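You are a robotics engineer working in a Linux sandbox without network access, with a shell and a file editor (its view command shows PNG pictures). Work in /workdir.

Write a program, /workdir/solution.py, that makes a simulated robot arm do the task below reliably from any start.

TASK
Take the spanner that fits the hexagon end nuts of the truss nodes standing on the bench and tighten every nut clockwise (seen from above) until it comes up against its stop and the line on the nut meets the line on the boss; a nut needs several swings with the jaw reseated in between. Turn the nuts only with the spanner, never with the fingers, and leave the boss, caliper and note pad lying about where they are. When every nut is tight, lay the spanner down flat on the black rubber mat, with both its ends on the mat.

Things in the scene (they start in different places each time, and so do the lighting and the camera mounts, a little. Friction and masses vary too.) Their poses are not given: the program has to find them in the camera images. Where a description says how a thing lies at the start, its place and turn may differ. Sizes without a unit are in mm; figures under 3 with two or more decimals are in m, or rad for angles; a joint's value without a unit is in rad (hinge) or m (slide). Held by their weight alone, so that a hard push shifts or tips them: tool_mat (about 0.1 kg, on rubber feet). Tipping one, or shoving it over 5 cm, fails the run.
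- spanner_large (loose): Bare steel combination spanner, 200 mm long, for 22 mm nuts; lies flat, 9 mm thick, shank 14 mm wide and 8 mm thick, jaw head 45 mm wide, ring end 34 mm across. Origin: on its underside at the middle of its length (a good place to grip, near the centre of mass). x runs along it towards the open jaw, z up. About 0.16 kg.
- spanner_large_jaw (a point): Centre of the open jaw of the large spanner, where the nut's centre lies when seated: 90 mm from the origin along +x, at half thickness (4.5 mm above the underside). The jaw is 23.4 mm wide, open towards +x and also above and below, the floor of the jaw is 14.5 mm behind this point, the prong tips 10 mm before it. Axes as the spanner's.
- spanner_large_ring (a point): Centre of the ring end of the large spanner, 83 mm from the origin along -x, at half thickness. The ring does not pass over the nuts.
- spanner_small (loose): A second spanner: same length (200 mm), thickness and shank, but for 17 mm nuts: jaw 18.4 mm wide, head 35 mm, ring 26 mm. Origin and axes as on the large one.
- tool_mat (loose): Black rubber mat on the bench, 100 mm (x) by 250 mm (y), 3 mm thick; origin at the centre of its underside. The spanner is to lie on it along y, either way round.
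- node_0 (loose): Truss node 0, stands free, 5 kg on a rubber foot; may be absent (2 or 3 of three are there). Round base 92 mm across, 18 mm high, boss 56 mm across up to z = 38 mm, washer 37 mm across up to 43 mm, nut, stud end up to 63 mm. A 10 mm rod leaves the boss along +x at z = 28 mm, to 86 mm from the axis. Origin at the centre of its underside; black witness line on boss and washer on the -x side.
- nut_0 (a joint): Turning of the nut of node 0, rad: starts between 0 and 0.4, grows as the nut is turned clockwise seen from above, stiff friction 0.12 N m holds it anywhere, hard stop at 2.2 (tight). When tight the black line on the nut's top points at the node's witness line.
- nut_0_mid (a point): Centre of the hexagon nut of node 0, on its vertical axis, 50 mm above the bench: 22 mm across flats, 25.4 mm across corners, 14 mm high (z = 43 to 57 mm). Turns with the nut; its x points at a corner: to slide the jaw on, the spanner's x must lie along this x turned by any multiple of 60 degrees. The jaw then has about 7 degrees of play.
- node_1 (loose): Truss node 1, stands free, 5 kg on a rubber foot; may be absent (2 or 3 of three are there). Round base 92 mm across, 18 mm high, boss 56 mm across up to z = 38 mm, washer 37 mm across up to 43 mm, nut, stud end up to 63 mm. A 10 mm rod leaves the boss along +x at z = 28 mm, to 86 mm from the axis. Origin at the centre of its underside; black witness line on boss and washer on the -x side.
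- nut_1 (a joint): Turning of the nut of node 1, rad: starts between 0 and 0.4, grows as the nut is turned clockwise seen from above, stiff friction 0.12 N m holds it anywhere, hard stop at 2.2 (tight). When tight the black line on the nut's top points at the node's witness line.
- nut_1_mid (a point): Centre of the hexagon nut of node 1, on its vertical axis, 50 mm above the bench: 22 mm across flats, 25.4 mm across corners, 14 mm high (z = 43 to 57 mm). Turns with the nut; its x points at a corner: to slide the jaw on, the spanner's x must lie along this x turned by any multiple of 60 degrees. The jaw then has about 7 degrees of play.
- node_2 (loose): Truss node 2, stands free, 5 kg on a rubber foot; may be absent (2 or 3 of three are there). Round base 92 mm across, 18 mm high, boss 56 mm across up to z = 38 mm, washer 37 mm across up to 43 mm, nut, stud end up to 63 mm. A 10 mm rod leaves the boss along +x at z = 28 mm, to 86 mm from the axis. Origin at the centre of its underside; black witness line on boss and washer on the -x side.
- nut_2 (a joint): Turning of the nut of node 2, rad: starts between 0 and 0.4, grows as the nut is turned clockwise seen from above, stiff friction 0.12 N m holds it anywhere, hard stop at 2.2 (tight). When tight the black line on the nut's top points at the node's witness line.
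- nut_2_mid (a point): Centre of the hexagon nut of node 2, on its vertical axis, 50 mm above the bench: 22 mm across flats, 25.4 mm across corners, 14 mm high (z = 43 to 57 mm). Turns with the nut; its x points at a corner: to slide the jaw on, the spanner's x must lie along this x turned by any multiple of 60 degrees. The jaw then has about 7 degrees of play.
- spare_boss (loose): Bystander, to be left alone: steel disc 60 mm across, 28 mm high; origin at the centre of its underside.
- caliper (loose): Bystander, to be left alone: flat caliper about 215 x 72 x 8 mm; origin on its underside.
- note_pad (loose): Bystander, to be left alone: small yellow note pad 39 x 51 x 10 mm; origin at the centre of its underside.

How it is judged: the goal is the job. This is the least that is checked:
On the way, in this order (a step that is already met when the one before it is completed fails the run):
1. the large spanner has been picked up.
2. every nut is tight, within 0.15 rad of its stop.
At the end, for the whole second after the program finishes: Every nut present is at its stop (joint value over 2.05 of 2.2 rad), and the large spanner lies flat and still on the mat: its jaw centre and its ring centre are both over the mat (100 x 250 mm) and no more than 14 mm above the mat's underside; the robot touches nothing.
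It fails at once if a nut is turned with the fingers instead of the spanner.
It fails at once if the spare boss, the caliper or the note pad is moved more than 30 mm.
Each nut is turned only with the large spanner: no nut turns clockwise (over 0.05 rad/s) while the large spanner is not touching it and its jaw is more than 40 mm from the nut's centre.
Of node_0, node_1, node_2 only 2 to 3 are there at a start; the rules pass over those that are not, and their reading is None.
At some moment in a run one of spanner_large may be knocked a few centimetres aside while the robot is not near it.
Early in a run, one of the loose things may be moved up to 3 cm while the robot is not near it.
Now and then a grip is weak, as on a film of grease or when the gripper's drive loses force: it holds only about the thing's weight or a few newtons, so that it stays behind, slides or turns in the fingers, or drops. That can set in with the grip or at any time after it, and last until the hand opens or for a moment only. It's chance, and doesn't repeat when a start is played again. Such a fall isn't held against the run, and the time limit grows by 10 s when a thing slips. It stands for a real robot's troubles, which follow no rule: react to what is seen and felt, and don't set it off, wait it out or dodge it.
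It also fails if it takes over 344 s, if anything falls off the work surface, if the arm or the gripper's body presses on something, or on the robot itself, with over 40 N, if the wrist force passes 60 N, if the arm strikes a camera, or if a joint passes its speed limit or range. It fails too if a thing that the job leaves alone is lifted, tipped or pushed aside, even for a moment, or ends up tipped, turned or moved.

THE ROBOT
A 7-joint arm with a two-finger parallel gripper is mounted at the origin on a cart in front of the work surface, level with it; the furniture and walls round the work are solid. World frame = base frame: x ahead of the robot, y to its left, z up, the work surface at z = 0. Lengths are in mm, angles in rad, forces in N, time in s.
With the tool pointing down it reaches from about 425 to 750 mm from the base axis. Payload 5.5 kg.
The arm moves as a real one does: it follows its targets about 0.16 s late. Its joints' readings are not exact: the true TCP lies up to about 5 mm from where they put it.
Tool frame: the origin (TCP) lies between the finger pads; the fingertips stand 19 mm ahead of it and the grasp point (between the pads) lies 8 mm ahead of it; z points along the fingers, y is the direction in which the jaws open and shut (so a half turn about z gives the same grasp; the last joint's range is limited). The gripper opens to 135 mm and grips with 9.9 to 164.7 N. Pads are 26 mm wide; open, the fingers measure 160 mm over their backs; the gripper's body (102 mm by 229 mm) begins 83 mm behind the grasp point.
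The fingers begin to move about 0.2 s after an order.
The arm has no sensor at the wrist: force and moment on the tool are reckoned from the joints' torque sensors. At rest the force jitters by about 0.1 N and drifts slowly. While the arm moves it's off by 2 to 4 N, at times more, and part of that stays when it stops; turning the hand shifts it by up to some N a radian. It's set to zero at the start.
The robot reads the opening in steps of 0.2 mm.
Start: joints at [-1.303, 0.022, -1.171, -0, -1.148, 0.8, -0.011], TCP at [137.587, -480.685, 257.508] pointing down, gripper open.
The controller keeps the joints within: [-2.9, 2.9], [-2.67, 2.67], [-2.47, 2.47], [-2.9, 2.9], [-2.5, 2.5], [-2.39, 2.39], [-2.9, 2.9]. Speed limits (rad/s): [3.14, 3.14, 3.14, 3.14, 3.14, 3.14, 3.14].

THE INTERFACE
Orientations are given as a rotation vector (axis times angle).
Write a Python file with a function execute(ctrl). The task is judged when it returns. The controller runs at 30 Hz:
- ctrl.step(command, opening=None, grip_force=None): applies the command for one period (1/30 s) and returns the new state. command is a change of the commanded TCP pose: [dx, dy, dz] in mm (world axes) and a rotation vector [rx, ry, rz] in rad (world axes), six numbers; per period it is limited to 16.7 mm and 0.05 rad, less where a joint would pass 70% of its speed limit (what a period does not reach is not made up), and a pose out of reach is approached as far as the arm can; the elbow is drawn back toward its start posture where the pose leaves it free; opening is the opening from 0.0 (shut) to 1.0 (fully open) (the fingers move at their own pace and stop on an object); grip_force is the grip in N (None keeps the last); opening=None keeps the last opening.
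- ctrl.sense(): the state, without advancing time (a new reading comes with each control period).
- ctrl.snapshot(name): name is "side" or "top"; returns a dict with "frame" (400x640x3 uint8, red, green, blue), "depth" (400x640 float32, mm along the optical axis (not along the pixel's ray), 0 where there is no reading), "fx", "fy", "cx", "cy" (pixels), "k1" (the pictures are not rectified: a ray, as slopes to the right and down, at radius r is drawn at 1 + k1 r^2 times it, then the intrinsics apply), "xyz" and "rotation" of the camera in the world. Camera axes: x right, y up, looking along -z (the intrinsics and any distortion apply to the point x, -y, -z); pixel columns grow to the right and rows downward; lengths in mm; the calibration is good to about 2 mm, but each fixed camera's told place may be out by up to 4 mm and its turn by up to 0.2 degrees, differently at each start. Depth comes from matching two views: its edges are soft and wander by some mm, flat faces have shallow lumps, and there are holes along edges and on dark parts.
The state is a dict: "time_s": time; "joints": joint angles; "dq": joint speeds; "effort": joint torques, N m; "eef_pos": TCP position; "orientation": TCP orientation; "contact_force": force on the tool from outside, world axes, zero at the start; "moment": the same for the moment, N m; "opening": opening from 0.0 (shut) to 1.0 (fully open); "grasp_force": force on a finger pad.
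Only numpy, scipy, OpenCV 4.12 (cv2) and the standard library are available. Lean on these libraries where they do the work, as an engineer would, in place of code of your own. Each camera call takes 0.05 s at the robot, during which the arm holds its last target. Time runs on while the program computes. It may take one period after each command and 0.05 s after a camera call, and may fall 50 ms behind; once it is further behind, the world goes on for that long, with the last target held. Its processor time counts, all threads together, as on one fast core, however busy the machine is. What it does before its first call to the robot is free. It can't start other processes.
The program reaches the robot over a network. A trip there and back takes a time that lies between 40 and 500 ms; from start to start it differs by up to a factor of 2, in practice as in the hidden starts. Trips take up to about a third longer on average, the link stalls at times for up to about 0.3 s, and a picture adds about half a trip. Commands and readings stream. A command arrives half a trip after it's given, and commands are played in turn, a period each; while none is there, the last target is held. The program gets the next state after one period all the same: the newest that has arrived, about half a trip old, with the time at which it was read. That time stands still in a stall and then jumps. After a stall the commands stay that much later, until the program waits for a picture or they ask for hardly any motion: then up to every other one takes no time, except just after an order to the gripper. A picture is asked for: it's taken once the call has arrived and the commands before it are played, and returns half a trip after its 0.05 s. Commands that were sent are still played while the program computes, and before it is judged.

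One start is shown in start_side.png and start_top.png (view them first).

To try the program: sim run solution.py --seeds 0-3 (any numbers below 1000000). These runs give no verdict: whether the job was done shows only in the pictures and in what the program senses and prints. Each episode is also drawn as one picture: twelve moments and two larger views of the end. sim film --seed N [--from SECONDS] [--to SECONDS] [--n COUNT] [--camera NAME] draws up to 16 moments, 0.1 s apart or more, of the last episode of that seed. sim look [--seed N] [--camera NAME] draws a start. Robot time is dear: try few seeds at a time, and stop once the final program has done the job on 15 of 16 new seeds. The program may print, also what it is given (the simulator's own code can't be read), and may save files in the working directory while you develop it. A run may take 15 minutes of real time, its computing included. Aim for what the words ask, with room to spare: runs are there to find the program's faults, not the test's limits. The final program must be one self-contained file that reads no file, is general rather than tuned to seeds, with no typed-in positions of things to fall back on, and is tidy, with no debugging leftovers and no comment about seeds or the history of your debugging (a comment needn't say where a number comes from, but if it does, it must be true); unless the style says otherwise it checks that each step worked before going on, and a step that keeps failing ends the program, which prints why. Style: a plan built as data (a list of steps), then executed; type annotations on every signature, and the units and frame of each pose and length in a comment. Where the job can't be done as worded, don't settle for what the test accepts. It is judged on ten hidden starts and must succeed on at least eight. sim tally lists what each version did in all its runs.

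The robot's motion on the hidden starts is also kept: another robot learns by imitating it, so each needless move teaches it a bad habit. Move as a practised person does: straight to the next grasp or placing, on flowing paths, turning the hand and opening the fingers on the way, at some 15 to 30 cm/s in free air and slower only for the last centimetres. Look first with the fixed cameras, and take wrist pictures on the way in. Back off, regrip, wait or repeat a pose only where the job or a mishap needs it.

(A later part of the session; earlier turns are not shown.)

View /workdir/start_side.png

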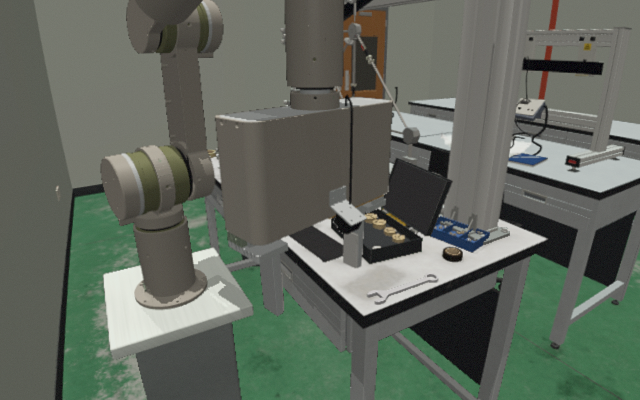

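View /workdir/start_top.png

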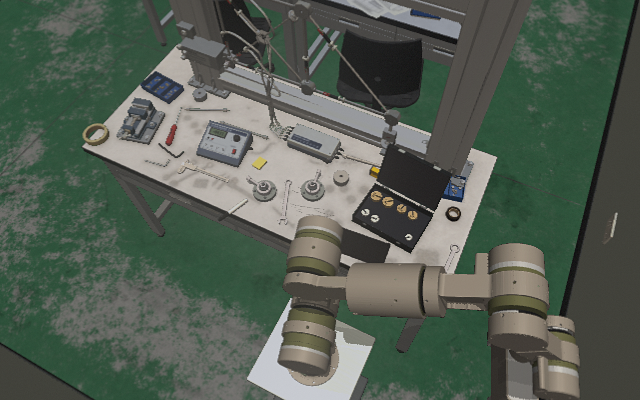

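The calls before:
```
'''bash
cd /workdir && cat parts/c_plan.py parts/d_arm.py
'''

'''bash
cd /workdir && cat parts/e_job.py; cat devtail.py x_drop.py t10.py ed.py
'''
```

```text


# ---------------------------------------------------------------- planning
# The hand's "heading" is that of the spanner it holds (tool x points at the ring end).

FINGERTIP = 19.0  # mm from the TCP down to the fingertips
JAW = 90.0  # mm from the spanner's middle to the centre of its jaw
SEATED = 1.8  # mm that the jaw's centre is past the nut's when the nut's corner meets the jaw's floor
WORK_Z = 48.0  # mm, world height of the jaw's underside on a nut
CARRY_Z = 82.0  # mm, least world height of the jaw's underside when the spanner is carried
PITCH = 0.2  # rad by which the handle is raised at work, so that it passes over the other nuts
FIRST_GAP = 40.0  # mm from the jaw's centre to the nut's when the jaw is lowered beside it
CLEAR_GAP = 31.0  # mm between them when the spanner swings back
WRIST_RANGE = 2.8  # rad that the heading may differ from the TCP's bearing
FLAT = np.pi / 3  # rad between two ways of putting the jaw on the hexagon
NUT_STOP = 2.2  # rad, the nut's turn when tight
NUT_START = 0.2  # rad, the middle of the range of its turn at the start
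LAG = 0.17  # rad by which the nut trails the jaw that drives it
LEAN = 0.36  # rad by which the jaw ends past the tight nut: its play and then some pressure on the stop


@dataclass(frozen=True)
class Swing:
    """One stroke of the seated spanner, clockwise between two world headings (rad)."""
    start: float
    end: float


def patch(x0: float, x1: float, half_width: float) -> Array:
    """Points (mm, hand frame) that cover a rectangle along x."""
    xs, ys = np.linspace(x0, x1, int((x1 - x0) / 7) + 2), np.linspace(-half_width, half_width, int(half_width / 3.5) + 2)
    return np.stack(np.meshgrid(xs, ys), -1).reshape(-1, 2)


# With room to spare on all sides.
HELD_SPANNER = np.vstack([patch(-112, 112, 30), patch(-22, 22, 34)])
HAND_BODY = patch(-65, 120, 135)


class Terrain:
    """How high the things on the bench stand (mm, world), from the depth pictures and the nodes' known shape."""
    CELL = 6.0  # mm
    CORNER = np.array([150.0, -600.0])  # mm, world
    SIZE = (130, 250)

    def __init__(self, views: Iterable[View], nodes: list[Pose]) -> None:
        self.heights = np.zeros(self.SIZE)
        window = np.ones((5, 5), np.uint8)
        for view in views:
            even = cv2.morphologyEx(view.depth, cv2.MORPH_GRADIENT, window) < 70
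            seen = even & (view.shot["depth"] > 0) & (view.points[..., 0] > WORK_AREA[0, 0] + 60) & (view.height < 300)
            points = np.column_stack([view.points[seen, :2], cv2.medianBlur(view.height, 3)[seen]])
            for node in nodes:
                local = turned(points[:, :2] - node.xy, -node.heading)
                points = points[(np.hypot(*local.T) > 62) & (np.abs(local - (60, 0)) > (45, 22)).any(1)]
            np.maximum.at(self.heights, self.cells(points[:, :2]), points[:, 2])
        self.heights = ndimage.grey_opening(ndimage.grey_closing(self.heights, 2), 3)  # fill gaps, drop stray points
        self.heights[self.heights < 24] = 0  # within the depth's noise
        self.nodes = nodes

    def cells(self, xy: Array) -> tuple[Array, Array]:
        """Map indices of world points (mm)."""
        index = np.clip(((xy - self.CORNER) // self.CELL).astype(int), 0, np.array(self.SIZE) - 1)
        return index[..., 0], index[..., 1]

    def under(self, points: Array, skip: Pose | None = None) -> Array:
        """Height (mm) of what stands at each of some world points (mm), leaving out one node."""
        heights = self.heights[self.cells(points)]
        for node in self.nodes:
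            if skip is None or np.linalg.norm(node.xy - skip.xy) > 45:
                local = turned(points - node.xy, -node.heading)
                radius = np.hypot(*local.T)
                rod = (np.abs(local - (57, 0)) < (31, 9)).all(1)
                heights = np.maximum(heights, np.select([radius < 14, radius < 28, rod, radius < 46], [63, 43, 39, 18]))
        return heights

    def holds_up(self, spanner: Pose, slack: float) -> bool:
        """Whether a spanner could lie in a pose, give or take a distance (mm): both halves on something, and inside nothing."""
        def gaps(points: Array) -> Array:
            tops = np.minimum(self.under(spanner.xy + turned(points, spanner.heading)), 43)  # a nut may be in the jaw
            return spanner.z + spanner.slope * np.clip(points[:, 0], -90, 90) - tops

        return (all(gaps(half).min() < 12 for half in (patch(-105 - slack, 10, 25 + slack), patch(-10, 105 + slack, 25 + slack)))
                and (slack > 0 or np.sort(gaps(patch(-90, 90, 0)))[5] > -14))

    def least_height(self, xy: Array, heading: float, pitch: float, skip: Pose | None = None) -> float:
        """Height (mm) of the jaw's underside at which spanner or hand would touch something; TCP at xy (mm, world)."""
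        return float(max((self.under(xy + turned(points, heading), skip) - above - (JAW - points[:, 0]) * pitch).max()
                         for points, above in ((HELD_SPANNER, 0), (HAND_BODY, 55))))


def off_bearing(xy: Array, heading: float) -> float:
    """Angle (rad) from the bearing of a TCP place (mm, world) to a heading: the last joint's turn."""
    return float(wrap(heading - np.arctan2(xy[1], xy[0])))


def swing_room(terrain: Terrain, node: Pose, heading: float) -> float:
    """Room (mm) under the spanner on a node's nut, and drawn back from it, at a heading (rad); negative if barred."""
    room = np.inf
    for gap in (0, FIRST_GAP):
        xy = node.xy - (JAW + gap) * unit(heading)
        if not 390 < np.linalg.norm(xy) < 725 or abs(off_bearing(xy, heading)) > WRIST_RANGE - 0.2:
            return -1.0
        room = min(room, WORK_Z + gap * PITCH - terrain.least_height(xy, heading, PITCH, node))
    return room


def plan_swings(terrain: Terrain, node: Pose, turn: float, heading_now: float) -> list[Swing]:
    """Swings that bring a nut, taken to be turned by `turn` (rad), against its stop; empty if there is no room."""
    bearing = float(np.arctan2(node.xy[1], node.xy[0]))
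    headings = bearing + np.linspace(-np.pi, np.pi, 73)
    room = np.array([swing_room(terrain, node, heading) for heading in headings])
    best: tuple[float, list[Swing]] = (np.inf, [])
    corner = bearing + wrap(node.heading - turn - bearing, FLAT)
    for start, first_stroke in product(corner + FLAT * np.arange(-2, 4), np.arange(0.45, 1.8, 0.06)):
        low = start - first_stroke
        swings, left = [Swing(start, low)], NUT_STOP - turn - (first_stroke - LAG)
        while left > 0:
            start = low + LAG + FLAT
            last = left < FLAT + 0.25
            swings.append(Swing(start, start - left - LEAN if last else low))
            left = 0 if last else left - FLAT
        if len(swings) == 1:
            swings = [Swing(start, start - (NUT_STOP - turn) - LEAN)]
        span = (headings > min(s.end for s in swings) - 0.09) & (headings < max(s.start for s in swings) + 0.09)
        if room[span].min() > 3:
            cost = (2.5 * len(swings) + max(28 - room[span].min(), 0) / 8 + 0.06 * span.sum()
                    + 0.5 * abs(headings[span].mean() - bearing) + 0.3 * abs(swings[0].start - heading_now))
            best = min(best, (cost, swings), key=lambda option: option[0])
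    return best[1]


def plan_grasp(terrain: Terrain, spanner: Pose, preferred: float) -> tuple[float, float]:
    """Where to grip (mm from the middle towards the jaw) and how wide to open (mm), so that the fingers have room."""
    def cost(option: tuple[float, float]) -> float:
        along, width = option
        fingers = patch(along - 19, along + 19, width / 2 + 18)
        return terrain.under(spanner.xy + turned(fingers, spanner.heading)).max() + abs(along - preferred) / 30 + (42 - width) / 12

    return min(product((0.0, -15.0, 15.0, -30.0, 30.0), (42.0, 32.0)), key=cost)


# ---------------------------------------------------------------- the arm

PERIOD = 1 / 30  # s
FREE_SPEED, NEAR_SPEED = 270.0, 110.0  # mm/s in free air and close to things
TURN_SPEED = 1.25  # rad/s
STROKE = 135.0  # mm, the gripper's full opening
GRIP, GENTLE = 45.0, 12.0  # N, for holding the spanner and for closing on it
SHANK = 14.0  # mm


class GripLost(StepFailed):
    """The spanner is no longer held firmly."""


@dataclass(frozen=True)
class Reading:
    """What the robot reported at one moment."""
    time: float  # s
    tcp: Array  # mm, world
    heading: float  # rad, world
    force: Array  # N on the tool, world
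    width: float  # mm between the pads
    squeeze: float  # N on a pad


@dataclass(frozen=True)
class Leg:
    """A stretch of a move, given by its end."""
    tcp: Array  # mm, world
    heading: float  # rad, world
    speed: float  # mm/s
    pitch: float = 0.0  # rad, jaw down


class Arm:
    """Keeps the commanded pose of the downward-pointing hand, and the readings that come back."""

    def __init__(self, ctrl: Any) -> None:
        self.ctrl = ctrl
        state = ctrl.sense()
        self.readings = [self.decode(state)]
        self.tcp, self.heading = self.now.tcp, self.now.heading  # commanded; mm and rad, world
        self.pitch = 0.0  # rad, commanded
        self.orientation = Rotation.from_rotvec(state["orientation"])
        self.width = STROKE  # mm, commanded
        self.grip = GENTLE  # N, commanded
        self.needed: float | None = None  # N, least squeeze that counts as holding; None with an empty hand

    @staticmethod
    def decode(state: dict[str, Any]) -> Reading:
        """A state of the controller as a reading."""
        tcp = np.array(state["eef_pos"], float)
        back = -Rotation.from_rotvec(state["orientation"]).as_matrix()[:, 0]
        heading = np.arctan2(tcp[1], tcp[0]) + off_bearing(tcp, np.arctan2(back[1], back[0]))
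        return Reading(state["time_s"], tcp, float(heading), np.array(state["contact_force"], float),
                       state["opening"] * STROKE, state["grasp_force"])

    @property
    def now(self) -> Reading:
        """The newest reading."""
        return self.readings[-1]

    def force(self, count: int = 3) -> Array:
        """Force on the tool (N, world), averaged over the last readings."""
        return np.mean([r.force for r in self.readings[-count:]], 0)

    def send(self, tcp: Array, heading: float, pitch: float | None = None) -> None:
        """Command a TCP place (mm, world), a heading and maybe a new pitch (rad) for one period, and watch the grip."""
        pose = np.r_[self.tcp, self.heading, self.pitch]
        wanted = np.r_[tcp, heading, self.pitch if pitch is None else pitch] - pose
        pose += wanted / max(1.0, np.linalg.norm(wanted[:3]) / 16, np.linalg.norm(wanted[3:]) / 0.048)  # the controller's limits
        orientation = Rotation.from_euler("xyz", [np.pi, -pose[4], pose[3] + np.pi])
        change = np.r_[pose[:3] - self.tcp, (orientation * self.orientation.inv()).as_rotvec()]
        reading = self.decode(self.ctrl.step(change, self.width / STROKE, self.grip))
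        self.tcp, self.heading, self.pitch, self.orientation = pose[:3], pose[3], pose[4], orientation
        if reading.time > self.now.time:
            self.readings.append(reading)
        if self.needed is not None and all(r.squeeze < self.needed or abs(r.width - SHANK) > 4 for r in self.readings[-2:]):
            self.needed = None
            raise GripLost(f"the grip gave way ({self.now.squeeze:.0f} N at {self.now.width:.1f} mm)")

    def hold(self, until: Callable[[], bool], limit: float) -> bool:
        """Keep the pose until a condition is met or a time limit (s) runs out; tells which."""
        for _ in range(int(limit / PERIOD)):
            if until():
                return True
            self.send(self.tcp, self.heading)
        return until()

    def glide(self, legs: list[Leg], ease: float = 0.45) -> None:
        """Pass smoothly along some legs; corners, start and end are rounded over `ease` seconds."""
        poses, times = [np.r_[self.tcp, self.heading, self.pitch]], [0.0]
        for leg in legs:
            poses.append(np.r_[leg.tcp, leg.heading, leg.pitch])
            change = poses[-1] - poses[-2]
            turn = np.hypot(change[3], 2.5 * change[4])
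            times.append(times[-1] + max(np.linalg.norm(change[:3]) / leg.speed, turn / TURN_SPEED, 1e-3))
        window = np.hanning(int(ease / PERIOD) + 2)[1:-1]
        ticks = PERIOD * np.arange(2 - len(window), times[-1] / PERIOD + len(window))
        path = np.column_stack([np.convolve(np.interp(ticks, times, axis), window / window.sum(), "valid")
                                for axis in np.transpose(poses)])
        for pose in path:
            self.send(pose[:3], pose[3], pose[4])

    def lower(self, z: float, touching: Callable[[], bool]) -> bool:
        """Creep down to a TCP height (mm, world) unless something is touched first; tells whether it was."""
        for _ in range(int(8 / PERIOD)):
            if touching() or self.now.tcp[2] < z + 0.9:
                break
            self.send(np.r_[self.tcp[:2], min(self.tcp[2], max(z, self.tcp[2] - 14 * PERIOD, self.now.tcp[2] - 3.5))], self.heading)
        return touching()

    def unload(self) -> None:
        """Take the fingertips just off what they press on; the sticking joints need a far larger order for that."""
        rest = np.r_[self.tcp[:2], self.now.tcp[2] + 1.5]
        for _ in range(int(2 / PERIOD)):
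            if self.now.squeeze < 0.3:
                break
            self.send(np.r_[rest[:2], min(self.tcp[2] + 40 * PERIOD, rest[2] + 10)], self.heading)
        self.send(rest, self.heading)
        self.hold(lambda: False, 0.7)
        self.hold(lambda: self.now.tcp[2] < rest[2] + 1, 2.0)

    def arc_to(self, xy: Array, heading: float, z_from: float, z_to: float, pitch: float = 0.0) -> list[Leg]:
        """Legs from the present place to another (mm, world) that keep their distance from the robot's base."""
        shares = np.linspace(0, 1, 9)[1:]
        line = self.tcp[:2] + shares[:, None] * (xy - self.tcp[:2])
        radii = np.linalg.norm(line, axis=1)
        least = np.minimum(np.interp(shares, (0, 1), (np.linalg.norm(self.tcp[:2]), radii[-1])), 430)
        line *= np.maximum(least / radii, 1)[:, None]
        return [Leg(np.r_[p, z_from + s * (z_to - z_from)], self.heading + s * (heading - self.heading), FREE_SPEED,
                    self.pitch + s * (pitch - self.pitch)) for p, s in zip(line, shares)]

    def look(self, camera: int) -> View:
        """A picture from one of the cameras."""
        return View(self.ctrl.snapshot(("top", "side")[camera]))

    def look_with_both(self) -> tuple[View, View]:
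        """Pictures from the top and the side camera."""
        shots = self.ctrl.snapshot("top"), self.ctrl.snapshot("side")
        return View(shots[0]), View(shots[1])
```

```text
# ---------------------------------------------------------------- the job

# TCP places (mm, world) and headings (rad) beside the bench, from which the arm hides little of it.
LOOKOUTS = ((np.array([250.0, -250.0, 345.0]), -1.04), (np.array([170.0, -330.0, 400.0]), -1.1))
BESIDE = np.array([-70.0, -90.0])  # mm, world: from the spanner to where the hand neither hides nor shades it
SIDE_SHARE = 0.45  # weight of the side camera where the two cameras disagree
MAT_Z = 3.0  # mm, world height of the mat's top
GRIP_Z = 17.8  # mm, TCP reading with the fingertips about 1 mm above the bench, as measured by touching it
ATTEMPTS = 6


def dead_zone(value: float, low: float, high: float) -> float:
    """How far a value lies outside a range."""
    return value - float(np.clip(value, low, high))


@dataclass(eq=False)
class Node:
    """What is known of a node and its nut."""
    pose: Pose  # world, as the cameras see it
    seen: tuple[Pose, Pose]  # its best match in the top and in the side picture
    felt: Array | None = None  # mm, world by the arm's readings: the nut's centre as found with the spanner
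    turn: float = NUT_START  # rad that the nut is taken to be turned
    tight: bool = False

    def move(self, shift: Array, spin: float) -> None:
        """Allow for a shift (mm, world) and a turn (rad) of the node."""
        self.pose, top, side = (replace(p, xy=p.xy + shift, heading=p.heading + spin) for p in (self.pose, *self.seen))
        self.seen, self.felt = (top, side), None


@dataclass
class Job:
    """The robot, and all it has learnt about the scene."""
    arm: Arm
    nodes: list[Node] = field(default_factory=list)
    lookout: int = 0  # the one from which the first pictures were taken
    views: tuple[View, ...] = ()  # the first pictures
    first_seen: tuple[Pose, ...] = ()  # the spanner in each of them
    first_mat: Pose = field(init=False)  # world, the mat at that time
    released: Pose = field(init=False)  # world, where the spanner last left the hand
    terrain: Terrain = field(init=False)
    mat: Pose = field(init=False)
    spanner: Pose | None = None  # world, where it was last seen, unless it has been carried off since
    sure: bool = False  # whether nothing has happened to it since then
    parallax: Array = field(default_factory=lambda: np.zeros(2))  # mm, side camera's places less the top camera's
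    offset: Array = field(default_factory=lambda: np.zeros(2))  # mm, the arm's places less the cameras'
    grip_z: float = GRIP_Z  # mm, TCP reading at which the held spanner's underside is level with the bench
    lever: float = JAW  # mm, level distance from the TCP to the centre of the jaw at the working pitch
    along: float = 0.0  # mm from the spanner's middle towards its jaw at which it is held
    gauged: bool = False  # whether lever and offset have been measured on a nut
    gripped: bool = False  # whether the fingers have closed on the spanner and not opened since
    shut_on_nothing: bool = False  # whether the last grasp missed, so that the next must feel for the bench
    on_nut: bool = False  # whether the jaw may be round a nut
    misses: int = 0  # times the jaw failed to get onto the present nut
    tries: int = 0  # failed attempts at the present step

    def tcp_z(self, underside: float) -> float:
        """TCP height (mm) that puts the held spanner's underside at a height (mm) above the bench."""
        return self.grip_z + underside

    def as_seen(self, pose: Pose, camera: int, sign: int = 1) -> Pose:
        """A world pose as a camera would give it; with sign -1, the other way about."""
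        return replace(pose, xy=pose.xy + sign * (camera - SIDE_SHARE) * self.parallax)

    def changes(self, view: View, camera: int) -> Array:
        """What has appeared in a camera's view since the first pictures."""
        mats = self.as_seen(self.first_mat, camera), self.as_seen(self.mat, camera)
        return view.changes(self.views[camera], self.first_seen[camera], mats)

    def merged(self, per_view: tuple[Pose, ...]) -> Pose:
        """One world pose from the matches in the top and the side picture; a poor match is left out."""
        top, side = per_view
        places = (self.as_seen(top, TOP, -1).xy, self.as_seen(side, SIDE, -1).xy)
        better = int(side.score > top.score)
        agree = np.linalg.norm(places[0] - places[1]) < 8 and min(top.score, side.score) > 0.4
        return replace(per_view[better], xy=np.mean(places, 0) if agree else places[better])

    # ------------------------------------------------------------ looking

    def go_to_lookout(self) -> tuple[View, View]:
        """Move the empty hand out of the cameras' way and take pictures."""
        arm = self.arm
        tcp, heading = LOOKOUTS[self.lookout]
        clear = max(arm.tcp[2], self.tcp_z(CARRY_Z + 25))
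        arm.glide([Leg(np.r_[arm.tcp[:2], clear], arm.heading, 150.0, arm.pitch), *arm.arc_to(tcp[:2], heading, clear, tcp[2])])
        arm.hold(lambda: np.linalg.norm(arm.now.tcp - tcp) < 25, 1.5)
        return arm.look_with_both()

    def survey(self) -> None:
        """Find the nodes, the mat and the large spanner."""
        self.arm.width, self.lookout = 42.0, self.tries % len(LOOKOUTS)
        top, side = views = self.go_to_lookout()
        side_detail = side.detail(100)
        pairs = [(pose, slide(side, side_detail, NODE, pose, (20, 20))) for pose in find_nodes(top)]
        if not 2 <= len(pairs) <= 3:
            raise StepFailed(f"{len(pairs)} nodes were seen instead of 2 or 3")
        mat = find_mat(side)
        if mat is None:
            raise StepFailed("the mat was not seen")
        sighting = find_large_spanner(views)
        if sighting is None:
            raise StepFailed("the large spanner was not seen")
        both = [*pairs, sighting.per_view]
        self.parallax = np.average([s.xy - t.xy for t, s in both], 0, [min(t.score, s.score) ** 4 + 1e-9 for t, s in both])
        self.nodes = [Node(self.as_seen(t, TOP, -1), (t, s)) for t, s in pairs]
        self.mat = self.first_mat = self.as_seen(mat, SIDE, -1)
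        self.spanner = self.released = self.merged(sighting.per_view)
        self.sure = True
        self.terrain = Terrain(views, [node.pose for node in self.nodes])
        self.views, self.first_seen = views, sighting.per_view

    def refresh(self, side: View, top: View | None = None) -> None:
        """Follow the mat and any unfinished node that new pictures show to have been moved."""
        mat = find_mat(side)
        if mat is not None and mat.score > -14:
            self.mat = self.as_seen(mat, SIDE, -1)
        unchecked = [node for node in self.nodes if not node.tight]
        for camera, view in enumerate((top, side)):
            if view is None or not unchecked:
                continue
            detail = view.detail(100)
            for node in list(unchecked):
                old = node.seen[camera]
                match = slide(view, detail, NODE, old, (38, 38))
                if match.score < max(0.33, 0.7 * old.score):
                    continue
                unchecked.remove(node)
                if np.linalg.norm(match.xy - old.xy) > 5:
                    new = fit(view, detail, NODE, match, (4, 4), 0.06, 4)
                    node.move(new.xy - old.xy, new.heading - old.heading)
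                    print(f"a node has moved by {np.linalg.norm(new.xy - old.xy):.0f} mm")
        self.terrain.nodes = [node.pose for node in self.nodes]

    # ------------------------------------------------------------ picking up and putting down

    def pick_up(self) -> None:
        """Hold the large spanner level by the middle of its shank; one that lies propped up is first put on the mat."""
        for _ in range(3):
            if self.arm.needed is not None:
                return
            if self.spanner is None or not self.close_in():
                self.find_again()
                self.close_in()
            if not self.grasp():
                self.put_on_mat()
        raise StepFailed("the spanner would not lie level")

    def find_again(self) -> None:
        """Look for the spanner from the lookout after it was dropped or put down."""
        self.arm.width, self.spanner = 42.0, None
        views = self.go_to_lookout()
        self.refresh(views[SIDE], views[TOP])
        sighting = find_large_spanner(views)
        if sighting is not None and sighting.pose.score > 0.8:
            matches = sighting.per_view
        else:
            matches = find_fallen_spanner(views, [self.changes(view, k) for k, view in enumerate(views)], self.released,
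                                          self.parallax, self.terrain.holds_up)
            print("   DBG moved", matches and [(p.xy.round().tolist(), round(np.degrees(p.heading)), p.z, round(p.slope, 2), round(p.score, 2)) for p in matches], sighting and sighting.pose)
            if matches is None or max(p.score for p in matches) < 0.2:
                matches = sighting and sighting.per_view
        if matches is None:
            raise StepFailed("the large spanner was not seen")
        self.spanner, self.sure = self.merged(matches), True

    def hand_heading(self) -> float:
        """Heading (rad, world) in which to grip the spanner: its own, as far as the wrist turns."""
        xy = self.spanner.xy
        return float(np.arctan2(xy[1], xy[0]) + np.clip(off_bearing(xy, self.spanner.heading), -WRIST_RANGE, WRIST_RANGE))

    def on_mat(self) -> bool:
        """Whether the spanner's middle is over the mat."""
        return bool((np.abs(turned(self.spanner.xy - self.mat.xy, -self.mat.heading)) < (125, 50)).all())

    def close_in(self) -> bool:
        """Look again from close by, in case the spanner was knocked; tells whether its place is known."""
        arm, spanner = self.arm, self.spanner
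        far = np.linalg.norm(spanner.xy - arm.tcp[:2]) > 80
        if self.sure and (spanner.z > 0 or self.on_mat() or not far):
            if far:
                arm.glide(arm.arc_to(spanner.xy, self.hand_heading(), arm.tcp[2], GRIP_Z + 115))
            return True
        z = GRIP_Z + 115
        rise = [Leg(np.r_[arm.tcp[:2], z - 30], arm.heading, 170.0)] if arm.tcp[2] < z - 30 else []
        arm.glide(rise + arm.arc_to(spanner.xy + BESIDE, self.hand_heading(), max(arm.tcp[2], z - 30), z))
        views = arm.look_with_both()
        self.refresh(views[SIDE], views[TOP])
        found = self.merged(tuple(fit(v, v.detail(30, thin=True), LARGE, spanner, (55, 55), 0.05, 4) for v in views))
        print("   DBG near", round(found.score, 2), (found.xy - spanner.xy).round(1), round(found.heading - spanner.heading, 2))
        if found.score > 0.36 and (np.linalg.norm(found.xy - spanner.xy) > 6 or not self.sure):
            self.spanner = found
        return self.sure or found.score > 0.45

    def grasp(self) -> bool:
        """Grip the spanner where it lies; tells whether it is held level."""
        arm, spanner, heading = self.arm, self.spanner, self.hand_heading()
        self.sure, propped = False, spanner.z > 0
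        self.along, arm.width = plan_grasp(self.terrain, spanner, (0.0, 0.0, -15.0, 15.0)[self.tries % 4])
        arm.width += 45 * abs(np.sin(heading - spanner.heading)) + 8 * propped
        xy = spanner.xy + self.offset + self.along * unit(spanner.heading)
        floor = MAT_Z * self.on_mat()
        fingers = xy + turned(patch(-16, 16, arm.width / 2 + 15), heading)
        z = GRIP_Z + max(floor, spanner.z - 12, self.terrain.under(fingers).max())
        if z > GRIP_Z + 45:
            self.spanner = None
            raise StepFailed("the spanner's shank is too close to a nut to be gripped")
        if np.linalg.norm(arm.tcp - np.r_[xy, z]) > 4:
            arm.glide([Leg(np.r_[xy, max(z + 40, min(GRIP_Z + 80, arm.tcp[2]))], heading, FREE_SPEED),
                       Leg(np.r_[xy, z + 30], heading, 160.0), Leg(np.r_[xy, z + 10], heading, 70.0)], ease=0.35)
        arm.hold(lambda: arm.now.tcp[2] < arm.tcp[2] + 5 or arm.now.squeeze > 0.3, 1.5)
        if arm.lower(z - 8 * (self.shut_on_nothing and not propped), lambda: arm.now.squeeze > 0.3):
            if arm.now.tcp[2] > z + 5 and not propped:
                raise StepFailed("a finger landed on something beside the spanner")
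            arm.unload()
        arm.width = 0.0
        arm.hold(lambda: arm.now.width < SHANK + 4, 2.0)
        if arm.now.width < SHANK + 4:
            arm.grip = GRIP
            arm.hold(lambda: arm.now.squeeze > 0.7 * GRIP or arm.now.width < SHANK - 2, 1.2)
        self.shut_on_nothing = arm.now.width < 3
        if abs(arm.now.width - SHANK) > 1.2:
            self.spanner, width = None, arm.now.width
            self.let_go()
            raise StepFailed(f"the fingers closed to {width:.1f} mm, not on the shank")
        level = not propped and z < GRIP_Z + 5
        self.grip_z = arm.now.tcp[2] - floor if level else GRIP_Z + 3
        self.lever = (JAW - self.along) * np.cos(PITCH) - (FINGERTIP - 5) * np.sin(PITCH)
        self.gauged, self.gripped, arm.needed = False, True, GRIP / 2
        return level

    def carry(self, tcp: Array, heading: float, pitch: float) -> list[Leg]:
        """Legs that lift the spanner over everything on the way and lower it to a TCP place (mm, world)."""
        arm = self.arm
        z = max(self.tcp_z(max(CARRY_Z, self.terrain.least_height(leg.tcp[:2], leg.heading, leg.pitch) + 18)) + JAW * leg.pitch
                for leg in arm.arc_to(tcp[:2], heading, 0, 0, pitch))
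        return [Leg(np.r_[arm.tcp[:2], z], arm.heading, 170.0, arm.pitch), *arm.arc_to(tcp[:2], heading, z, z, pitch),
                Leg(tcp, heading, NEAR_SPEED, pitch)]

    def put_on_mat(self) -> None:
        """Lay the spanner along the middle of the mat, let go, rise clear and see where it lies."""
        arm, mat = self.arm, self.mat
        bearing = float(np.arctan2(mat.xy[1], mat.xy[0]))
        heading = min((bearing + off_bearing(mat.xy, mat.heading + k * np.pi) for k in (0, 1)), key=lambda h: abs(h - arm.heading))
        xy = mat.xy + self.offset + self.along * unit(heading)
        arm.glide(self.carry(np.r_[xy, self.tcp_z(MAT_Z + 9)], heading, 0.0))
        self.spanner = None
        arm.hold(lambda: arm.now.tcp[2] < arm.tcp[2] + 5, 1.5)
        rest = arm.force(6)[2]
        arm.lower(self.tcp_z(MAT_Z + 0.3), lambda: arm.force(2)[2] - rest > 6)
        self.let_go()
        arm.glide([Leg(arm.tcp + (0, 0, 65), heading, 150.0)])
        side = arm.look(SIDE)
        expected = self.as_seen(replace(self.released, z=MAT_Z), SIDE)
        found = max((fit(side, self.changes(side, SIDE), LARGE, replace(expected, heading=expected.heading + flip), (50, 30), 0.06, 2)
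                     for flip in (0, np.pi)), key=lambda pose: pose.score)
        print("   DBG lay", round(found.score, 2), turned(self.as_seen(found, SIDE, -1).xy - self.mat.xy, -self.mat.heading).round().tolist())
        if found.score > 0.3:
            self.spanner, self.sure = replace(self.as_seen(found, SIDE, -1), z=0.0), True

    def let_go(self) -> None:
        """Open the fingers where they are."""
        arm = self.arm
        if self.gripped:
            self.gripped = False
            last = next((r for r in reversed(arm.readings) if abs(r.width - SHANK) < 4 and r.squeeze > 0.3), arm.now)
            self.released = Pose(last.tcp[:2] - self.offset - self.along * unit(last.heading), last.heading)
        arm.needed, arm.width, arm.grip = None, max(arm.width, 36.0), GENTLE
        arm.hold(lambda: arm.now.width > 24, 2.0)

    def lay_down(self) -> None:
        """Put the spanner on the mat and check that both its ends are well on it."""
        self.pick_up()
        self.refresh(self.arm.look(SIDE))
        self.put_on_mat()
        if self.spanner is None:
            self.find_again()
        ends = self.spanner.xy + np.outer((JAW, -83), unit(self.spanner.heading))  # centres of jaw and ring
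        if self.spanner.z > 0 or (np.abs(turned(ends - self.mat.xy, -self.mat.heading)) > (115, 40)).any():
            raise StepFailed("the spanner does not lie well on the mat")

    # ------------------------------------------------------------ working a nut

    def jaw(self, reading: Reading) -> Array:
        """Centre of the held spanner's jaw (mm, world) at a reading."""
        return reading.tcp[:2] + self.lever * unit(reading.heading)

    def place_jaw(self, centre: Array, heading: float, gap: float = 0.0) -> Array:
        """TCP place (mm, world) with the jaw at nut height, a gap (mm) short of a centre (mm, world)."""
        return np.r_[centre - (self.lever + gap) * unit(heading), self.tcp_z(WORK_Z) + (self.lever + gap) * np.tan(PITCH)]

    def tighten(self, node: Node) -> None:
        """Swing and reseat until the nut is against its stop, and draw the jaw off."""
        arm = self.arm
        if node.tight:
            return
        self.pick_up()
        self.refresh(arm.look(SIDE))
        swings = plan_swings(self.terrain, node.pose, node.turn, arm.heading)
        if not swings:
            raise StepFailed("there is no room to swing the spanner")
        centre = node.pose.xy + self.offset if node.felt is None else node.felt
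        heading = swings[0].start
        centre = centre + (0.0, 0.0, 8.0, -8.0)[self.misses % 4] * unit(heading + np.pi / 2)
        legs = self.carry(self.place_jaw(centre, heading, FIRST_GAP), heading, PITCH)
        arm.glide([*legs, Leg(self.place_jaw(centre, heading, 27 if self.gauged else 33), heading, 40.0, PITCH)])
        self.spanner = None
        for swing, following in zip(swings, [*swings[1:], None]):
            self.on_nut = True
            self.misses += 1
            centre, rest = self.seat(centre, swing.start)
            self.misses = 0
            try:
                centre = node.felt = self.swing(centre, swing, rest)
            except GripLost:
                node.turn = min(node.turn + max(swing.start - arm.now.heading - LAG - 0.1, 0), NUT_STOP)
                raise
            node.turn = min(node.turn + swing.start - swing.end - LAG, NUT_STOP)
            self.offset, self.gauged = centre - node.pose.xy, True
            legs = [Leg(self.place_jaw(centre, swing.end, CLEAR_GAP), swing.end, 60.0, PITCH)]
            if following is not None:
                legs += [Leg(self.place_jaw(centre, h, CLEAR_GAP), h, FREE_SPEED, PITCH)
                         for h in np.linspace(swing.end, following.start, 10)[1:]]
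                legs.append(Leg(self.place_jaw(centre, following.start, 22), following.start, 40.0, PITCH))
            node.tight = following is None
            arm.glide(legs, ease=0.3)
            self.on_nut = False

    def seat(self, centre: Array, heading: float) -> tuple[Array, Array]:
        """Slide the jaw onto a nut expected at a centre (mm, world), giving way sideways, until it bottoms.

        Returns the centre as felt and the force reading (N, world) in free air.
        """
        arm = self.arm
        arm.hold(lambda: np.linalg.norm(arm.now.tcp - arm.tcp) < 8, 1.5)
        rest, first = arm.force(5), len(arm.readings)

        def jaw_at(reading: Reading) -> Array:
            return turned(self.jaw(reading) - centre, -heading)

        depth, aside = turned(arm.tcp[:2] + self.lever * unit(heading) - centre, -heading)  # commanded, mm
        shallowest = SEATED - (6 if self.gauged else 11)
        stuck = 0.0  # s spent wiggling
        for _ in range(int(25 / PERIOD)):
            along, across = turned((arm.force() - rest)[:2], -heading)
            reached = jaw_at(arm.now)
            if reached[0] < (-21 if self.gauged else -29) and abs(along) < 4:
                rest = rest + 0.15 * (arm.now.force - rest)
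            if reached[0] > SEATED + 16 or abs(reached[1]) > 16:
                raise StepFailed("the jaw did not find the nut")
            recent = arm.readings[first:][-9:]
            still = len(recent) == 9 and reached[0] - jaw_at(recent[0])[0] < 0.5 and along < -7
            if still and reached[0] > shallowest:
                return self.jaw(arm.now) - SEATED * unit(arm.now.heading), rest
            if still or stuck % 2.4 > PERIOD:
                stuck += PERIOD
            if stuck > 7.2:
                raise StepFailed("the jaw jammed short of the nut's flats")
            phase = 2 * np.pi * stuck / 2.4
            depth = min(depth + PERIOD * float(np.clip(1.4 * (16 + along), -4, 20)), max(depth, reached[0] + 6))
            aside += PERIOD * 0.55 * dead_zone(across, -1.5, 1.5)
            sway, twist = (2 + stuck) * np.sin(phase), 0.1 * np.sin(phase)
            arm.send(self.place_jaw(centre + (aside + sway) * unit(heading + np.pi / 2), heading + twist, -depth), heading + twist)
        raise StepFailed("the jaw did not bottom on the nut")

    def swing(self, centre: Array, swing: Swing, rest: Array) -> Array:
        """Turn the seated spanner about the nut, lightly pressed on; returns the nut's centre (mm, world) as traced."""
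        arm = self.arm
        first = len(arm.readings)
        start = arm.heading
        count = int((swing.start - swing.end) / (0.55 if self.gauged else 0.35) / PERIOD)
        speeds = np.sin(np.pi / 2 * np.clip(np.minimum(np.arange(count) + 1, count - np.arange(count)) / 10, 0, 1))
        centre = centre + unit(swing.start)
        for share in np.cumsum(speeds) / speeds.sum():
            heading = start + share * (swing.end - start)
            along, across = turned((arm.force() - rest)[:2], -arm.now.heading)
            if np.hypot(along, across) > 35:
                raise StepFailed("the spanner met something in its swing")
            give = (np.clip(0.4 * dead_zone(along, -9, -3), -6, 1.2), 0.5 * dead_zone(across, -2.5, 2.5))
            centre = centre + PERIOD * turned(give, arm.now.heading)
            arm.send(self.place_jaw(centre, heading, -SEATED), heading)
        arm.hold(lambda: arm.now.heading < swing.end + 0.03, 1.5)

        # The spanner's axis always passes through the nut, and the jaw's floor rests on it.
        trace = arm.readings[first:]
        headings = np.array([r.heading for r in trace])
        tcps = np.array([r.tcp[:2] for r in trace])
        ahead, left = unit(headings).T, unit(headings + np.pi / 2).T
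        pushed = (np.array([(r.force - rest)[:2] for r in trace]) * left).sum(1)
        rows = np.vstack([np.c_[left, np.zeros(len(trace))], 0.5 * np.c_[ahead, -np.ones(len(trace))]])
        values = np.r_[(tcps * left).sum(1) + pushed / 7, 0.5 * ((tcps * ahead).sum(1) - SEATED)]
        solution = np.linalg.lstsq(rows, values)[0]
        scatter = float(np.std(rows @ solution - values))
        self.debug = (solution, scatter)
        if arm.now.heading > swing.end + 0.06 or scatter > 2 or abs(solution[2] - self.lever) > 14:
            raise StepFailed("the jaw did not stay on the nut")
        self.lever = float(solution[2])
        return solution[:2]

    # ------------------------------------------------------------ mishaps

    def recover(self) -> None:
        """After a failed step: get clear of the nut, and put down or let go of the spanner so as to take it afresh."""
        arm = self.arm
        arm.needed = None
        just_lifted = self.spanner is not None and np.linalg.norm(arm.now.tcp - np.r_[self.spanner.xy, GRIP_Z]) < 45
        if not just_lifted and not self.sure:
            self.spanner = None
        if self.gripped and abs(arm.now.width - SHANK) < 4 and not just_lifted:
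            arm.needed = 0.0  # any grip will do to get it to the mat
            try:
                if self.on_nut:
                    arm.glide([Leg(arm.tcp + CLEAR_GAP * np.r_[-unit(arm.heading), PITCH], arm.heading, 40.0, PITCH)])
                self.put_on_mat()
            except GripLost:
                print("the spanner fell on the way to the mat")
        elif arm.width > 0 and arm.now.squeeze > 0.3:
            arm.glide([Leg(arm.tcp + (0, 0, 25), arm.heading, 60.0)])
        unmoved = just_lifted and self.gripped and self.spanner.z == 0 and arm.tcp[2] < self.tcp_z(MAT_Z + 1)
        self.on_nut = False
        self.let_go()
        if unmoved:
            self.spanner, self.sure = self.released, True


@dataclass(frozen=True)
class Step:
    """One entry of the plan."""
    name: str
    action: Callable[[], None]


def make_plan(job: Job) -> list[Step]:
    """The steps of the job, with the nuts in the order that gives the shortest way from the spanner to the mat."""
    def length(order: tuple[Node, ...]) -> float:
        stops = np.array([job.spanner.xy, *(node.pose.xy for node in order), job.mat.xy])
        return float(np.linalg.norm(np.diff(stops, axis=0), axis=1).sum())

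    order = min(permutations(job.nodes), key=length)
    return [Step("pick up the large spanner", job.pick_up),
            *(Step(f"tighten nut {k + 1} of {len(order)}", partial(job.tighten, node)) for k, node in enumerate(order)),
            Step("lay the spanner on the mat", job.lay_down)]


def run_step(job: Job, step: Step) -> bool:
    """Carry out a step, recovering and trying again when it fails; tells whether it was done."""
    for job.tries in range(ATTEMPTS):
        try:
            step.action()
        except StepFailed as failure:
            print(f"{job.arm.now.time:.1f} s, {step.name}: {failure}")
            job.recover()
        else:
            print(f"{job.arm.now.time:.1f} s, {step.name}: done")
            return True
    print(f"Giving up: could not {step.name} in {ATTEMPTS} attempts.")
    return False


def execute(ctrl: Any) -> None:
    """Look, plan, and work through the plan until it is done or a step keeps failing."""
    job = Job(Arm(ctrl))
    if run_step(job, Step("survey the bench", job.survey)):
        for step in make_plan(job):
            if not run_step(job, step):
                break


# ======== dev harness
import pickle, time, os, sys, traceback
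_exec=execute
class Rec:
    def __init__(s,c): s.c=c; s.log=[]; s.pics=[]; s.job=None; s.notes=[]
    def sense(s): return s.c.sense()
    def snapshot(s,n):
        r=s.c.snapshot(n); s.pics.append((n,s.c.sense()['time_s'],sys._getframe(2).f_code.co_name,r)); return r
    def step(s,cmd,op=None,gf=None):
        if HOOK: cmd,op,gf=HOOK(s,cmd,op,gf)
        st=s.c.step(cmd,op,gf); a=s.job.arm; f=sys._getframe(2); names=[]
        while f and f.f_code.co_name not in('run_step','execute'): names.append(f.f_code.co_name); f=f.f_back
        s.log.append((a.tcp.copy(),a.heading+np.pi,st,[n for n in names if n not in('glide','hold')][0] if len(names)>1 or names[0] not in('glide','hold') else 'dev')); return st
HOOK=None; POST=True
def wrapm(name,fmt):
    o=getattr(Job,name)
    def f(self,*a):
        t=self.arm.now.time; L=self.lever
        try: r=o(self,*a)
        except StepFailed:
            if name=='swing': print('     dbg',getattr(self,'debug',None))
            raise
        print('   %.1f-%.1f %s'%(t,self.arm.now.time,name),fmt(self,a,r,L)); return r
    setattr(Job,name,f)
wrapm('seat',lambda j,a,r,L:'h %.0f resid %s'%(np.degrees(a[1]),turned(r[0]-a[0],-a[1]).round(1)))
wrapm('swing',lambda j,a,r,L:'to %.0f L %.1f>%.1f dC %s'%(np.degrees(a[1].end),L,j.lever,(r-a[0]).round(1))+' sc %.2f'%j.debug[1] if hasattr(j,'debug') else '')
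wrapm('grasp',lambda j,a,r,L:'gz %.1f al %.0f at %s h %.0f'%(j.grip_z,j.along,j.arm.tcp.round(),np.degrees(j.arm.heading)))
def execute(ctrl):
    rec=Rec(ctrl); oi=Job.__init__
    def init(self,*a): oi(self,*a); rec.job=self
    Job.__init__=init
    try:
        _exec(rec); j=rec.job; print('END %.1f'%j.arm.now.time,'offset',j.offset.round(1),'parallax',j.parallax.round(1))
        if POST: j.arm.needed=None; j.tries=0; j.go_to_lookout()
    except Exception: traceback.print_exc(file=sys.stdout)
    finally:
        j=rec.job; key=int(-1000*rec.pics[0][3]['xyz'][0]); print('KEY',key)
        pickle.dump((rec.log,rec.pics,[(n.pose.xy,n.pose.heading,n.seen[0].xy) for n in j.nodes]),open('logs/r%d.pkl'%key,'wb'))
# forced drops: open the fingers slightly at a chosen phase, once per run
_st={'n':0,'left':0,'done':False}
def HOOK(rec,cmd,op,gf):
    if not rec.pics or _st['done']: return cmd,op,gf
    key=int(-1000*rec.pics[0][3]['xyz'][0]); phase,when=[('swing',50),('tighten',35),('seat',75),('swing',140)][key%4]
    if rec.log and rec.log[-1][3]==phase: _st['n']+=1
    if _st['n']>=when:
        if _st['left']==0: print('   FORCED DROP in',phase,rec.job.arm.now.time)
        _st['left']+=1; _st['done']=_st['left']>8
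        return cmd,17/135,gf
    return cmd,op,gf
import pickle,glob,time,sys
exec(''.join(open(f).read() for f in sorted(glob.glob('parts/[a-e]_*.py'))))
for a in sys.argv[1:]:
    f,k=a.split(':'); log,pics,_=pickle.load(open('drops/%s.pkl'%f,'rb')); L=[p for p in pics if p[2]=='go_to_lookout']; P=[View(p[3]) for p in L]; k=int(k)
    j=Job(type('A',(),{})()); j.go_to_lookout=lambda:P[:2]; j.survey()
    st=[l[2] for l in log if l[2]['time_s']<L[2*k][1] and abs(l[2]['opening']*135-14)<4 and l[2]['grasp_force']>.3][-1]; r=Arm.decode(st); j.released=Pose(r.tcp[:2],r.heading)
    print(a,'released',r.tcp.round(),round(np.degrees(r.heading))); j.go_to_lookout=lambda:P[2*k:2*k+2]; t0=time.process_time()
    try: j.find_again()
    except StepFailed as e: print(e)
    print('   %.1fs'%(time.process_time()-t0))
def sub(f,*pairs):
    f='parts/'+f; s=open(f).read()
    for a,b in zip(pairs[::2],pairs[1::2]):
        if isinstance(a,tuple):
            i=s.index(a[0]); j=s.index(a[1],i) if a[1] else len(s); s=s[:i]+b+s[j:]
        else:
            assert a in s,a; s=s.replace(a,b)
    open(f,'w').write(s)
```

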